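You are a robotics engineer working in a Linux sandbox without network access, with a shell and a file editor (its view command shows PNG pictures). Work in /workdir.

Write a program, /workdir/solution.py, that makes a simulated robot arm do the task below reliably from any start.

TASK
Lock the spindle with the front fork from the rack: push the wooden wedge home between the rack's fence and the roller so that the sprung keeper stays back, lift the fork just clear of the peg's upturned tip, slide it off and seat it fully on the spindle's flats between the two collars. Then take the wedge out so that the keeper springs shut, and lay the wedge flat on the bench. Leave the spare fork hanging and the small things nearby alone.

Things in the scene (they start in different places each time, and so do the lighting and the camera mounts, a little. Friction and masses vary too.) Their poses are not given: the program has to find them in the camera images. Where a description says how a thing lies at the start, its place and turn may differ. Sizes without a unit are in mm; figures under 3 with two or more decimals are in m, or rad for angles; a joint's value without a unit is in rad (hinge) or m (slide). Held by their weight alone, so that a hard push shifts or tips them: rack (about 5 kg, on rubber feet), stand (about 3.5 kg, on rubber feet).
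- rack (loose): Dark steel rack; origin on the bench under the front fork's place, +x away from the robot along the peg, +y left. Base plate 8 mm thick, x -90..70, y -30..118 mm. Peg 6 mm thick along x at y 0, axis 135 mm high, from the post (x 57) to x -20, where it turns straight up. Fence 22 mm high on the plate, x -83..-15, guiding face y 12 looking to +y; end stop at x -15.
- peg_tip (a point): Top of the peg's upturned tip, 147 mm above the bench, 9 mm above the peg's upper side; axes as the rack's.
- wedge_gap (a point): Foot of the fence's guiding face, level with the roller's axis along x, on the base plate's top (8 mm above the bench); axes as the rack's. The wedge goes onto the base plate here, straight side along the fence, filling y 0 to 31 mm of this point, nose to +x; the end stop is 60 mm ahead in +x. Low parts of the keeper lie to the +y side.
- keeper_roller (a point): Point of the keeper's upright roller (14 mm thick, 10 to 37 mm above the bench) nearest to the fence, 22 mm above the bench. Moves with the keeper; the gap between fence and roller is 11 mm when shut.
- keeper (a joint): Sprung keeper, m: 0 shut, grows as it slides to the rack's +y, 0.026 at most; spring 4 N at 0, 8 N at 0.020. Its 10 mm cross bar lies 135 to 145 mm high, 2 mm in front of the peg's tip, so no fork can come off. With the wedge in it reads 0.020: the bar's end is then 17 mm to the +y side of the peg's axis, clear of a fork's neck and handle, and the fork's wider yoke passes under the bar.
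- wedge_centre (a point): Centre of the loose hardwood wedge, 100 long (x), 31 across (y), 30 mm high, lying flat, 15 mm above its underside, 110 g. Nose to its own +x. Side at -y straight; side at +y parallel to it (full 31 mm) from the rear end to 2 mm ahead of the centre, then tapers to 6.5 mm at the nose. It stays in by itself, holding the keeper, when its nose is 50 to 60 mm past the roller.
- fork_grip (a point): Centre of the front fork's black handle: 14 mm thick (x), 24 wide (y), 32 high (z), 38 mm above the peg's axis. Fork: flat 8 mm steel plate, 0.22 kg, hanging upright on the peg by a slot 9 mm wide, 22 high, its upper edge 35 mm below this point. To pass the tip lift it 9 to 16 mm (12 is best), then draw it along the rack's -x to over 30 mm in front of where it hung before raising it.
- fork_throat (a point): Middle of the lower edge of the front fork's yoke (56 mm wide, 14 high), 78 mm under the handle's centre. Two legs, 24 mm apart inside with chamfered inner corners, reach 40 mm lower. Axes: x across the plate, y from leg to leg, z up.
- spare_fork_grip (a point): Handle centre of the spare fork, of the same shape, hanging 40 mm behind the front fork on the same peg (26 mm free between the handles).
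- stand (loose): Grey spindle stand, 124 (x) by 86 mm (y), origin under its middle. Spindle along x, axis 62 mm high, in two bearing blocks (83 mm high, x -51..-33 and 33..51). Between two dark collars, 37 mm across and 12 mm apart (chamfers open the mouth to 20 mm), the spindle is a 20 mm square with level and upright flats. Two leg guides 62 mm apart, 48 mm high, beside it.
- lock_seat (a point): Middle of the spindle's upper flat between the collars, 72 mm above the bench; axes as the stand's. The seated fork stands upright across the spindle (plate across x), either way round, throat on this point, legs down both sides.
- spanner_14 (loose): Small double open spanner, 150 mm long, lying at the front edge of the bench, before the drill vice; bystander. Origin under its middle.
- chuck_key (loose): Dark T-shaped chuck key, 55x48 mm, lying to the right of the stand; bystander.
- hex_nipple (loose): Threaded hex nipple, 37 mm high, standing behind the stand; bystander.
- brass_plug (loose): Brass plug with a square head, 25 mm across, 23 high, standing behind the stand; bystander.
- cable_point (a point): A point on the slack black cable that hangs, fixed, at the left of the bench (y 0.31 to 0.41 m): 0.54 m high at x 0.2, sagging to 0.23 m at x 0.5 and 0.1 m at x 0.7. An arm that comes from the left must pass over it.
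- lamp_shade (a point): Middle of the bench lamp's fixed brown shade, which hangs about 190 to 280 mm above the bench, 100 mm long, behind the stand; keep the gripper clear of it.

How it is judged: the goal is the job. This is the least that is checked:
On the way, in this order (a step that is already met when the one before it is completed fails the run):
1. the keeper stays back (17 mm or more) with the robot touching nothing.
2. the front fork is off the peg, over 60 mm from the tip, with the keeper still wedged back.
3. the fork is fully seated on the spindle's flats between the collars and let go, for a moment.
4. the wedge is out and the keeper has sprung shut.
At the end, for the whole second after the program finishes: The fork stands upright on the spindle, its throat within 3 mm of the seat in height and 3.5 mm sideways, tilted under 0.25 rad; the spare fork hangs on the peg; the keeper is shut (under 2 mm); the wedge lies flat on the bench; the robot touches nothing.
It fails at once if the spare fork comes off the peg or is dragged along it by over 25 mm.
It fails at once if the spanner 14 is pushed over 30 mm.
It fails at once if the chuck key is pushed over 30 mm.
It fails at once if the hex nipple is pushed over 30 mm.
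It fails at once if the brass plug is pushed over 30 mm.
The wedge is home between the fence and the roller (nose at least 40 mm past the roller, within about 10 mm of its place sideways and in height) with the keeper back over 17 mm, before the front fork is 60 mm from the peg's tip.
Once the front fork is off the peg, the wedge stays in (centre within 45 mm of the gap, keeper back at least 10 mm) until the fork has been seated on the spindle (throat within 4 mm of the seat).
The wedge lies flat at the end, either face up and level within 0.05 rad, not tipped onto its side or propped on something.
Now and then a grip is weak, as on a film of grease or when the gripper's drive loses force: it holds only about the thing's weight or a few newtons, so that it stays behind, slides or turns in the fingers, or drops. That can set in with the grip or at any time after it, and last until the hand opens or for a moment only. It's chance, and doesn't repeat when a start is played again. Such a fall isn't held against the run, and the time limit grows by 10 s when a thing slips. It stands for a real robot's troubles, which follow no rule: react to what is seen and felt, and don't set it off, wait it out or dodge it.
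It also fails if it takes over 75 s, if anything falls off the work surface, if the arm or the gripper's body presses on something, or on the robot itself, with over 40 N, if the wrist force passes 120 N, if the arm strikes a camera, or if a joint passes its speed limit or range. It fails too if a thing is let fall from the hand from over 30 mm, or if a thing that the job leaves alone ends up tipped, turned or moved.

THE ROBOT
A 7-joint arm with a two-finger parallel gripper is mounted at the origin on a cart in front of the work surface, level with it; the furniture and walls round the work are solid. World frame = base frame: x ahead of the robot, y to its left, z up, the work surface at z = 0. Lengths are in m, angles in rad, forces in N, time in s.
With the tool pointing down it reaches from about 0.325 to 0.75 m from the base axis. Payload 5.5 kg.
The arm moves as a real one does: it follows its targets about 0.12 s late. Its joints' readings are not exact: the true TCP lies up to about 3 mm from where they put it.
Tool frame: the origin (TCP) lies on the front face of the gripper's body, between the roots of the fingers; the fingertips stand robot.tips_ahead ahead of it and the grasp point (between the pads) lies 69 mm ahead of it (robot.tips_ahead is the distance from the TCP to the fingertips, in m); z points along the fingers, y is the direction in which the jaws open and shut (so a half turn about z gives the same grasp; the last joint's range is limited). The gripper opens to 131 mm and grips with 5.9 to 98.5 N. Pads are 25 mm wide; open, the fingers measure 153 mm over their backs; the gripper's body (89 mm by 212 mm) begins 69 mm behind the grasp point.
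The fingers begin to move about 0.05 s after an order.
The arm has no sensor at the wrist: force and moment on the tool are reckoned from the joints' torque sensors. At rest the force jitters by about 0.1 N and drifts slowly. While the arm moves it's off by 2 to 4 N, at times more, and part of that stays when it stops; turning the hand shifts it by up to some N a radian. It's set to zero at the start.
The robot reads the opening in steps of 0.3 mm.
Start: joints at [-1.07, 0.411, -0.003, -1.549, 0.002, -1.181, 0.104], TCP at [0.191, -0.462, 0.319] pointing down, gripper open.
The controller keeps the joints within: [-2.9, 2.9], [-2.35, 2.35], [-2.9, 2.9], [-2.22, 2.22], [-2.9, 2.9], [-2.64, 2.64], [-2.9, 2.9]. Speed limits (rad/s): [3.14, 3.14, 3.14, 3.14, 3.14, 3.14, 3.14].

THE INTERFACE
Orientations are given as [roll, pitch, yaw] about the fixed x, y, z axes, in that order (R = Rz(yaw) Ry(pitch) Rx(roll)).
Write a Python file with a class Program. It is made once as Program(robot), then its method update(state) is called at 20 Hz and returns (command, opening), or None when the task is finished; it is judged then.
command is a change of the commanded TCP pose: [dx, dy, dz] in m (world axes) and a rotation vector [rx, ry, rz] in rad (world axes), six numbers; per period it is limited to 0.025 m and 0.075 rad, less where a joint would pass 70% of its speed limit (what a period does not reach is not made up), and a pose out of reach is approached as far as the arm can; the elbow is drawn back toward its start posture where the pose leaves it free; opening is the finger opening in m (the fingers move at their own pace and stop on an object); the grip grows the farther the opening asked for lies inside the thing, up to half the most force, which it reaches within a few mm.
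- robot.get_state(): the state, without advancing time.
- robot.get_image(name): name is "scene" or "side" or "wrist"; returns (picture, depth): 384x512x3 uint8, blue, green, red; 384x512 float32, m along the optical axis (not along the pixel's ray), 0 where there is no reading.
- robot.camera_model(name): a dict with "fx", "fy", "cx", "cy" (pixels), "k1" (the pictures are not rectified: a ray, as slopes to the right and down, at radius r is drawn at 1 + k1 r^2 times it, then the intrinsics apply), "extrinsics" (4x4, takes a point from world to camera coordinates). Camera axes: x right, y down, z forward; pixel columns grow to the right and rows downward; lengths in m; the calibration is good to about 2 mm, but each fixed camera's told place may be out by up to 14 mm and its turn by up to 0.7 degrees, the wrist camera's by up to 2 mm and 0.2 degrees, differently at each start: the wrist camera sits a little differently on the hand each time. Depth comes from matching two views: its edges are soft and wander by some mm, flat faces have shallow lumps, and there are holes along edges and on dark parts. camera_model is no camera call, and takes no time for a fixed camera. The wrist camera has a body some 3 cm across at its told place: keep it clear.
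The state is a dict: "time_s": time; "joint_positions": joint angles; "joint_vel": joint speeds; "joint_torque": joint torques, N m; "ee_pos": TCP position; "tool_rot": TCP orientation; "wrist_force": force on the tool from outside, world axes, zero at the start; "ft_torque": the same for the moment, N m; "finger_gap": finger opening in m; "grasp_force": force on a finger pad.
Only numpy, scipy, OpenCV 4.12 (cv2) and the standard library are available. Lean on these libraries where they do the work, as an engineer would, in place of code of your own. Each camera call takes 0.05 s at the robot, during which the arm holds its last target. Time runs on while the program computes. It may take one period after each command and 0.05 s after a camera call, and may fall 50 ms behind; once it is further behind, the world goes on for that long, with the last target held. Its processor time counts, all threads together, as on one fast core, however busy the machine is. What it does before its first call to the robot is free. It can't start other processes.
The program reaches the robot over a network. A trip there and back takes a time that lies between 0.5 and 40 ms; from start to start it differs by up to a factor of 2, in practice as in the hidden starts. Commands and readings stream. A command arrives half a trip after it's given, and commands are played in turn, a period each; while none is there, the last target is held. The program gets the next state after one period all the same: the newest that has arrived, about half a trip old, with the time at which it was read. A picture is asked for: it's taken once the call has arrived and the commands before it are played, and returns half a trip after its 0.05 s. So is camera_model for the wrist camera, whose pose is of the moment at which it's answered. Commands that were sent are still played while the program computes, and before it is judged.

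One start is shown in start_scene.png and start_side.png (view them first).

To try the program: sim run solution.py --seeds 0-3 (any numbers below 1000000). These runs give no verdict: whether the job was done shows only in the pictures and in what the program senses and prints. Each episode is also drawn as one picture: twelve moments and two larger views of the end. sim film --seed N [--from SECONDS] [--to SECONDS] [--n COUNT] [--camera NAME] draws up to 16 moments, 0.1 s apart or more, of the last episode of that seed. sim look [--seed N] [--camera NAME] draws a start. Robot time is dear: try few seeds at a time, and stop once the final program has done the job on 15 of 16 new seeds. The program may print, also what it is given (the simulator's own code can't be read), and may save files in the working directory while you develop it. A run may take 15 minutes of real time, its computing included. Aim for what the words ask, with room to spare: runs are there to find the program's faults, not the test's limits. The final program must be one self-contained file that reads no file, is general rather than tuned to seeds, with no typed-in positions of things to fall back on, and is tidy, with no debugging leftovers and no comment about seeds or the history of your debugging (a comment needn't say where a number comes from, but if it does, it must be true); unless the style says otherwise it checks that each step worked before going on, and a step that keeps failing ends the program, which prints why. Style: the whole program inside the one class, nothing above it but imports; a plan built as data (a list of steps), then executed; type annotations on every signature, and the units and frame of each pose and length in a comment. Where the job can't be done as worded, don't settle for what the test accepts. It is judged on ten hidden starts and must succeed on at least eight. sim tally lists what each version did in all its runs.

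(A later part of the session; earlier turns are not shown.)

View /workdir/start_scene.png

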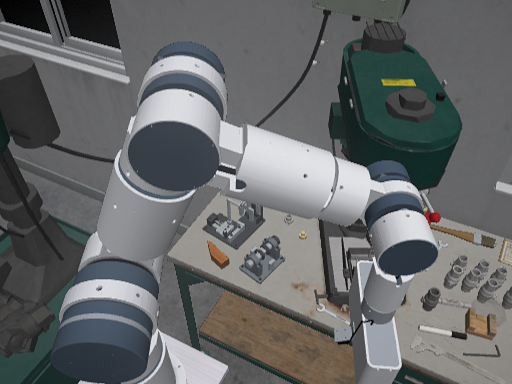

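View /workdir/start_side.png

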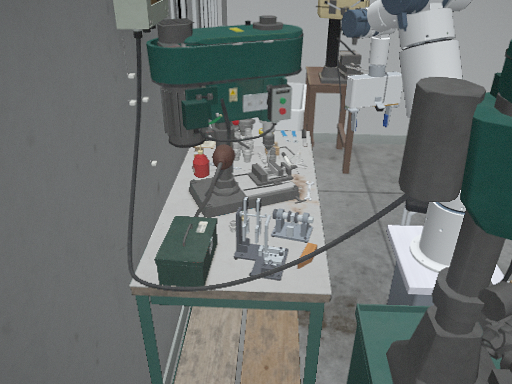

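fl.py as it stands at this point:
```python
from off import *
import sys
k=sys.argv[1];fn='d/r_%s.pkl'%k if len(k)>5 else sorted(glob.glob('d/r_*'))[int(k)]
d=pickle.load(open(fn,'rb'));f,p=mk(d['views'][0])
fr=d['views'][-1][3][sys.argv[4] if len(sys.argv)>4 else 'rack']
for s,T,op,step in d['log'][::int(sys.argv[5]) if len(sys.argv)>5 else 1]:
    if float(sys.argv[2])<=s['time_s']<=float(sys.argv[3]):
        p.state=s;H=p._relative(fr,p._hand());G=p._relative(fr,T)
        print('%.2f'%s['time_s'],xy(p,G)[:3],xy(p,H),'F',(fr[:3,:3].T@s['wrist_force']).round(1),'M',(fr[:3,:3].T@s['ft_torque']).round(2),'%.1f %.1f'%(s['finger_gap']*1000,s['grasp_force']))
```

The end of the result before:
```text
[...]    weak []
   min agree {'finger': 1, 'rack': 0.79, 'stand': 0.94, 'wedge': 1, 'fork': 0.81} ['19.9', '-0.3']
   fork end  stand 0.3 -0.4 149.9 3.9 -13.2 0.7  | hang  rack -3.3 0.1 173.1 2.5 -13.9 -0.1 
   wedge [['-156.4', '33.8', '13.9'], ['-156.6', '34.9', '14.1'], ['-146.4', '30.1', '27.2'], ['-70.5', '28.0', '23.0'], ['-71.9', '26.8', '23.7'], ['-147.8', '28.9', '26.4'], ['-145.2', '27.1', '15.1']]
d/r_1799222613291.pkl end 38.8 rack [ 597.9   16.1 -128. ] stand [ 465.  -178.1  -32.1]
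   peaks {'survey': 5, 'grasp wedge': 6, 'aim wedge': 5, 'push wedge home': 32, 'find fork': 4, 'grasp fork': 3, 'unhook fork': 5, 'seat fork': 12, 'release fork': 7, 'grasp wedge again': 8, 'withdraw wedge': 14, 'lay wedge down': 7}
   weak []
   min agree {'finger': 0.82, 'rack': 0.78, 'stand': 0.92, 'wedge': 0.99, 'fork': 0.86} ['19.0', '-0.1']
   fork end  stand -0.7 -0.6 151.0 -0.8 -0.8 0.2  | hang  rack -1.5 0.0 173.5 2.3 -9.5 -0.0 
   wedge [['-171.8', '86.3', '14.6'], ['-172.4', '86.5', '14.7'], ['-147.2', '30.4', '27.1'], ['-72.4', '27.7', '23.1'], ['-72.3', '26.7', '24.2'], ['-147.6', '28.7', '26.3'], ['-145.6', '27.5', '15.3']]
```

```bash
cd /workdir; python3 fl.py 1799222607292 10.8 14.3 rack 2; echo; python3 fl.py 1799222607292 16.5 20 rack 2; echo; python3 fl.py 1799222572630 19.6 20.5 rack 1
```

```text
10.81 [-170.7   27.    36.6] [-181.1   26.4   36.5   -0.6    0.4   -8. ] F [-3.   2.6 -2.6] M [-0.2  -0.04 -0.08] 30.7 49.2
10.91 [-165.7   26.9   36.6] [-173.4   27.    38.2    0.8   -5.6   -7.4] F [-2.1  0.6 -2.2] M [-0.1  -0.13  0.07] 30.7 49.2
11.01 [-160.9   26.9   36.6] [-167.9   27.2   38.5    1.2   -6.2   -7.2] F [-1.9  1.6 -2.8] M [-0.17 -0.18  0.  ] 30.7 49.2
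11.11 [-156.3   26.8   36.6] [-163.8   27.2   37.6    0.7   -3.5   -7.1] F [-2.7  0.8 -1.5] M [-0.04 -0.08  0.1 ] 30.7 49.2
11.21 [-151.8   26.7   36.6] [-159.6   26.9   37.     0.3   -1.6   -7.7] F [-3.4  0.6 -0.9] M [-0.34  0.33 -0.09] 30.7 49.2
11.31 [-147.3   26.6   36.6] [-157.3   26.    36.4   -0.6    3.3   -9.5] F [-7.9 -0.8 -0.9] M [-0.78  1.13 -0.24] 30.7 49.2
11.41 [-142.8   26.4   36.6] [-155.4   25.8   35.9   -0.6    8.7  -10. ] F [-12.5  -0.7  -0.4] M [-0.73  2.29 -0.24] 30.7 49.2
11.51 [-138.3   26.3   36.6] [-151.8   25.7   35.6   -0.6   10.4   -9.7] F [-13.1  -0.7  -3. ] M [-0.75  2.38 -0.16] 30.7 49.1
11.61 [-133.8   26.2   36.6] [-147.8   25.6   35.4   -0.5   11.7   -9.3] F [-14.6  -1.1  -1.3] M [-0.54  2.75 -0.03] 30.7 49.2
11.71 [-129.3   26.1   36.6] [-144.    25.6   35.3   -0.5   13.1   -8.7] F [-16.2  -0.1  -2.9] M [-0.57  2.89  0.03] 30.7 49.2
11.81 [-124.8   26.    36.6] [-140.2   25.6   35.1   -0.3   14.6   -8.4] F [-16.9   1.6  -2.3] M [-0.49  3.21 -0.03] 30.7 49.2
11.91 [-120.3   25.8   36.6] [-136.3   25.5   34.9   -0.3   16.    -8. ] F [-18.1  -1.5  -1.9] M [-0.25  3.49  0.27] 30.7 49.2
12.01 [-115.8   25.7   36.6] [-132.5   25.5   34.7   -0.1   17.4   -7.9] F [-18.8   0.2  -2.8] M [-0.24  3.73  0.17] 30.7 49.2
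12.11 [-111.7   25.6   36.5] [-128.8   25.5   34.5   -0.    19.    -7.7] F [-20.7   1.8  -1.7] M [-0.11  4.07  0.16] 30.7 49.2
12.21 [-108.9   25.5   36.1] [-125.    25.5   34.3    0.1   20.3   -7.4] F [-21.1   2.7  -1.6] M [-0.02  4.36  0.09] 30.7 49.2
12.31 [-107.7   25.4   35.4] [-121.7   25.5   33.9    0.2   21.2   -7.2] F [-22.5   3.   -0.9] M [0.14 4.53 0.19] 30.7 49.3
12.41 [-107.6   25.4   34.4] [-119.3   25.4   33.4    0.3   21.1   -7.2] F [-23.    2.8   1. ] M [0.3  4.55 0.28] 30.7 49.3
12.51 [-107.6   25.3   33.7] [-118.5   25.5   32.9    0.4   21.7   -7. ] F [-24.3   2.5   6.9] M [0.57 4.65 0.34] 30.7 49.3
12.61 [-107.6   25.3   33.2] [-118.3   25.5   32.6    0.5   22.6   -7.1] F [-25.    3.4  10. ] M [0.57 4.75 0.23] 30.7 49.3
12.71 [-107.6   25.3   33.1] [-117.8   25.5   32.3    0.5   23.1   -5.5] F [-25.2   3.4  12.9] M [0.59 4.83 0.39] 30.7 49.3
12.81 [-107.6   25.3   33.1] [-117.2   25.5   31.8    0.4   22.7   -5.6] F [-27.5   2.8  10.6] M [0.39 4.74 0.5 ] 30.7 49.3
12.91 [-107.6   25.3   33.1] [-116.7   25.6   31.5    0.3   22.4   -5.4] F [-25.8   2.2  11.5] M [0.49 4.75 0.48] 30.7 49.3
13.01 [-107.6   25.3   33.1] [-116.2   25.6   31.     0.    21.9   -5.1] F [-24.8   2.9  12.8] M [0.66 4.38 0.51] 30.7 49.3
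13.11 [-107.6   25.3   33.1] [-116.1   25.6   30.8   -0.2   22.1   -4.8] F [-24.3   4.5  19.3] M [0.92 4.51 0.4 ] 30.7 49.3
13.21 [-107.6   25.3   33.1] [-116.    25.5   30.6   -0.5   22.6   -4.7] F [-24.8   4.9  25.9] M [1.21 4.58 0.46] 30.7 49.3
13.31 [-107.6   25.3   33.1] [-116.    25.5   30.4   -0.6   22.9   -4.5] F [-25.4   5.2  30.3] M [1.35 4.69 0.5 ] 30.7 49.3
13.41 [-107.6   25.3   33.1] [-116.    25.5   30.4   -0.7   22.9   -4.6] F [-25.7   5.3  28.5] M [1.33 4.65 0.51] 30.7 49.3
13.51 [-107.6   25.3   33.1] [-116.    25.6   30.4   -0.6   22.8   -4.6] F [-25.7   5.3  28.3] M [1.35 4.65 0.51] 30.7 49.3
13.61 [-107.6   25.3   33.1] [-116.    25.5   30.5   -0.7   22.8   -4.6] F [-25.7   5.3  28.3] M [1.35 4.63 0.52] 30.7 49.3
13.71 [-107.6   25.3   33.1] [-107.5   25.2   30.4   -1.5    3.6   -5.5] F [ 0.4 -0.4 -1.7] M [-0.21 -0.42  0.06] 42.2 0.0
13.81 [-107.6   25.3   33.2] [-107.3   25.3   30.7   -0.8    3.3   -6.3] F [-1.   0.9 -1.2] M [-0.11 -0.21  0.02] 46.3 0.0
13.91 [-107.8   25.3   35.5] [-107.5   25.3   31.8   -0.6    2.3   -6.6] F [-1.5  1.1 -2.5] M [-0.21 -0.24 -0.01] 46.9 0.0
14.01 [-108.3   25.3   43. ] [-107.6   25.3   33.    -0.3    0.8   -6.9] F [-1.7  1.9 -2.4] M [-0.22 -0.2  -0.05] 47.1 0.0
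14.11 [-109.2   25.3   55.1] [-107.    25.3   37.    -0.2   -2.1   -6.9] F [-1.1  1.8 -2. ] M [-0.16 -0.21 -0.05] 47.1 0.0
14.21 [-110.1   25.3   66.1] [-108.7   25.4   45.8    0.7    0.3   -7.4] F [-0.4  1.4 -4.2] M [-0.31 -0.3  -0.1 ] 47.1 0.0

16.52 [-117.2   25.4   31.3] [-117.1   25.    31.5   -1.4    0.3    7.7] F [-1.8  1.1  0.3] M [-0.04 -0.07  0.01] 49.0 0.0
16.62 [-117.2   25.4   31.3] [-117.    25.2   31.4   -1.    -0.2    7.7] F [-1.9  0.6 -0.9] M [-0.1  -0.16  0.05] 49.0 0.0
16.73 [-117.2   25.4   31.3] [-117.2   25.5   31.2   -0.3    0.1    7.4] F [-1.9  0.4 -0.2] M [-0.04 -0.08  0.05] 36.2 0.0
16.82 [-117.2   25.4   31.3] [-117.4   25.4   31.2   -0.2    0.5    8.1] F [-2.7  0.2  2.1] M [-0.1   0.03  0.2 ] 30.7 49.2
16.93 [-117.2   25.5   31.3] [-117.5   25.4   31.1    0.     0.6    8. ] F [-2.5 -0.2  3.8] M [-0.2   0.01  0.19] 30.7 49.2
17.02 [-117.3   25.5   31.6] [-117.5   25.5   31.1    0.2    0.7    6.9] F [-2.6 -1.2  4.9] M [-0.3  -0.04  0.25] 30.7 49.2
17.12 [-117.3   25.8   32.3] [-117.5   25.5   31.1    0.4    0.8    6.1] F [-2.8 -1.5  5.9] M [-0.39 -0.01  0.26] 30.7 49.2
17.23 [-117.3   26.    33.2] [-117.5   25.6   31.1    0.5    0.8    4.7] F [-3.2 -1.6  6.1] M [-0.53 -0.01  0.25] 30.7 49.2
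17.32 [-117.3   26.3   34.1] [-117.5   25.7   31.1    0.6    1.1    2.6] F [-0.8 -2.4  4. ] M [-0.67 -0.54  0.24] 30.7 49.2
17.43 [-117.3   26.6   35.1] [-117.7   25.8   31.2    0.6    2.6    0.2] F [ 4.9 -2.5  2. ] M [-0.73 -1.53  0.14] 30.7 49.2
17.52 [-117.    26.9   36. ] [-118.    26.    31.5    0.3    5.6   -1.2] F [ 5.8 -2.4 -0.5] M [-0.84 -1.52  0.01] 30.7 49.2
17.62 [-115.4   26.8   36.6] [-118.8   26.1   31.9    0.1    9.5   -3.1] F [ 4.5 -2.2 -1.1] M [-0.9  -1.33 -0.  ] 30.7 49.2
17.73 [-112.4   26.4   36.8] [-119.4   26.3   32.3   -0.2   13.6   -4.6] F [ 3.1 -2.1 -2.1] M [-1.11 -0.77 -0.16] 30.7 49.2
17.82 [-109.4   25.9   36.6] [-119.3   26.3   33.     0.1   18.2   -5. ] F [-2.6 -1.5 -6.6] M [-1.08  0.2   0.03] 30.7 49.2
17.93 [-107.9   25.7   35.9] [-119.1   26.2   33.9    0.4   24.3   -4.4] F [-11.6  -0.9  -9.7] M [-0.92  2.46  0.12] 30.7 49.2
18.02 [-107.5   25.6   35. ] [-118.6   26.    34.6    1.2   27.4   -3.7] F [-16.5   0.6  -5.7] M [-0.51  3.84  0.24] 30.7 49.2
18.12 [-107.5   25.5   34.1] [-116.7   26.    34.6    1.3   25.8   -3.1] F [-16.2   1.   -2.2] M [-0.36  3.18  0.37] 30.7 49.2
18.23 [-107.5   25.5   33.6] [-114.9   26.    34.4    1.3   23.6   -3. ] F [-12.7   0.9  -0.2] M [-0.32  2.3   0.33] 30.7 49.2
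18.32 [-107.5   25.5   33.4] [-114.5   25.9   33.9    1.4   23.2   -2.8] F [-12.1   1.    0.9] M [-0.32  2.06  0.33] 30.7 49.2
18.43 [-107.5   25.5   33.4] [-114.2   26.    33.6    1.4   22.6   -2.7] F [-12.3   0.5   1. ] M [-0.32  2.05  0.35] 30.7 49.2
18.52 [-107.5   25.5   33.4] [-114.    26.    33.5    1.4   22.4   -2.8] F [-12.3   1.1   0.7] M [-0.37  2.1   0.3 ] 30.7 49.2
18.62 [-107.5   25.5   33.4] [-113.9   25.9   33.5    1.3   22.5   -2.7] F [-12.2   1.3   0.5] M [-0.42  2.09  0.27] 30.7 49.2
18.73 [-107.5   25.5   33.4] [-113.9   25.9   33.4    1.3   22.5   -2.8] F [-12.5   1.6   0.2] M [-0.43  2.07  0.27] 30.7 49.2
18.82 [-107.5   25.5   33.4] [-113.8   25.9   33.4    1.3   22.6   -2.7] F [-12.4   1.8   0.7] M [-0.42  2.14  0.24] 30.7 49.2
18.93 [-107.5   25.5   33.4] [-113.7   25.9   33.3    1.3   22.4   -2.8] F [-13.1   1.3   0.8] M [-0.39  2.17  0.32] 30.7 49.2
19.02 [-107.5   25.5   33.4] [-113.7   25.9   33.3    1.2   22.4   -2.7] F [-13.3   1.1   1.1] M [-0.38  2.24  0.33] 30.7 49.2
19.12 [-107.5   25.5   33.4] [-113.6   25.9   33.2    1.3   22.5   -2.6] F [-12.9   0.6   0.6] M [-0.38  2.19  0.35] 30.7 49.2
19.23 [-107.5   25.5   33.4] [-113.5   25.9   33.2    1.2   22.4   -2.7] F [-12.4   0.5   0.2] M [-0.42  2.21  0.32] 30.7 49.2
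19.32 [-107.5   25.5   33.4] [-110.2   26.2   33.6    1.7   15.6   -5.1] F [-3.4  2.6 -1. ] M [-0.2  -0.1  -0.04] 34.5 0.0
19.43 [-107.5   25.5   33.4] [-108.9   26.5   33.4    1.7   12.2   -3.4] F [-2.3  1.9 -1.7] M [-0.15 -0.09 -0.03] 45.2 0.0
19.52 [-107.6   25.5   34.2] [-108.2   26.    33.9    1.    10.9   -3.2] F [-1.7  1.3  0.2] M [-0.1  -0.13 -0.01] 46.9 0.0
19.62 [-107.9   25.5   38.8] [-108.4   25.7   33.7    0.4   11.5   -3.3] F [-2.1  2.4  0.5] M [-0.08 -0.03 -0.07] 46.9 0.0
19.73 [-108.5   25.5   49.1] [-108.2   25.6   33.9   -0.    11.7   -2.9] F [-1.2  1.5 -0.8] M [-0.1  -0.16 -0.02] 47.1 0.0
19.82 [-109.3   25.5   61.4] [-110.7   25.5   38.2    0.    17.9   -3.1] F [-1.5  1.3 -3.2] M [-0.22 -0.15 -0.05] 47.1 0.0
19.93 [-109.9   25.5   69.9] [-109.7   26.1   50.2    1.7   14.6   -2.7] F [-1.7  2.  -1.9] M [-0.2  -0.21 -0.05] 47.1 0.0

19.62 [  2.2   0.3 169.4] [   1.5    0.1  169.    -5.8  146.8 1570.8] F [-3.5 -6.   1. ] M [-0.64  0.37 -1.27] 27.9 0.0
19.67 [  2.2   0.3 169.4] [   1.7    0.2  169.    -6.   146.7 1570.8] F [-3.5 -5.9  1.2] M [-0.62  0.35 -1.22] 27.9 0.0
19.72 [  2.2   0.3 169.4] [   1.7    0.2  169.1   -6.1  146.7 1570.9] F [-3.8 -6.2  1.7] M [-0.73  0.34 -1.33] 23.0 0.0
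19.77 [  2.2   0.3 169.4] [   1.9    0.2  169.1   -6.4  146.5 1570.6] F [-2.9 -6.   1.7] M [-0.74  0.28 -1.34] 13.7 30.2
19.82 [  2.2   0.3 169.4] [   1.9    0.2  169.1   -6.4  146.5 1570.8] F [-4.2 -5.9  2. ] M [-0.75  0.34 -1.28] 13.7 49.2
19.87 [  2.2   0.3 169.4] [   1.9    0.3  169.1   -6.4  146.4 1570.9] F [-4.  -5.8  2. ] M [-0.76  0.36 -1.27] 13.7 49.2
19.92 [  2.2   0.3 169.4] [   1.9    0.3  169.1   -6.4  146.5 1570.9] F [-4.2 -5.8  2. ] M [-0.76  0.37 -1.25] 13.7 49.2
19.97 [  2.2   0.3 169.5] [   1.9    0.3  169.1   -6.4  146.4 1570.9] F [-4.3 -5.6  1.9] M [-0.73  0.38 -1.23] 13.7 43.5
20.02 [  1.9   0.3 169.1] [   1.9    0.3  169.1   -6.4  146.4 1570.9] F [-4.4 -5.5  1.8] M [-0.73  0.38 -1.24] 14.0 33.8
20.07 [  1.9   0.3 169.1] [   1.9    0.3  169.2   -6.4  146.5 1570.9] F [-4.6 -5.2  1.2] M [-0.66  0.46 -1.21] 14.0 32.8
20.12 [  1.9   0.3 169.1] [   1.9    0.3  169.1   -6.4  146.5 1570.7] F [-4.5 -5.4  1.5] M [-0.68  0.44 -1.22] 14.0 32.7
20.17 [  1.9   0.3 169.1] [   1.9    0.3  169.1   -6.4  146.6 1570.9] F [-4.1 -5.2  2. ] M [-0.68  0.35 -1.16] 14.0 32.7
20.22 [  1.9   0.3 169.1] [   2.     0.3  169.2   -6.5  146.8 1570.8] F [-4.  -5.3  2.3] M [-0.72  0.29 -1.16] 14.0 32.7
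20.27 [  1.9   0.3 169.1] [   1.9    0.3  169.1   -6.4  146.8 1570.9] F [-4.  -5.2  2.3] M [-0.71  0.29 -1.15] 14.0 32.7
20.32 [  1.9   0.3 169.1] [   1.9    0.3  169.2   -6.5  146.8 1570.8] F [-4.1 -5.4  2.3] M [-0.76  0.27 -1.18] 14.0 32.7
20.37 [  1.7   0.3 169.1] [   1.9    0.3  169.1   -6.5  146.8 1570.9] F [-4.  -5.3  2.3] M [-0.75  0.28 -1.18] 14.0 32.7
20.42 [  1.3   0.3 169.1] [   1.9    0.4  169.1   -6.5  146.7 1570.9] F [-3.9 -5.2  2.4] M [-0.75  0.26 -1.18] 14.0 32.7
20.47 [  0.6   0.3 169.1] [   1.9    0.3  169.1   -6.5  146.7 1570.9] F [-3.8 -5.3  2.3] M [-0.73  0.22 -1.18] 14.0 32.7
```

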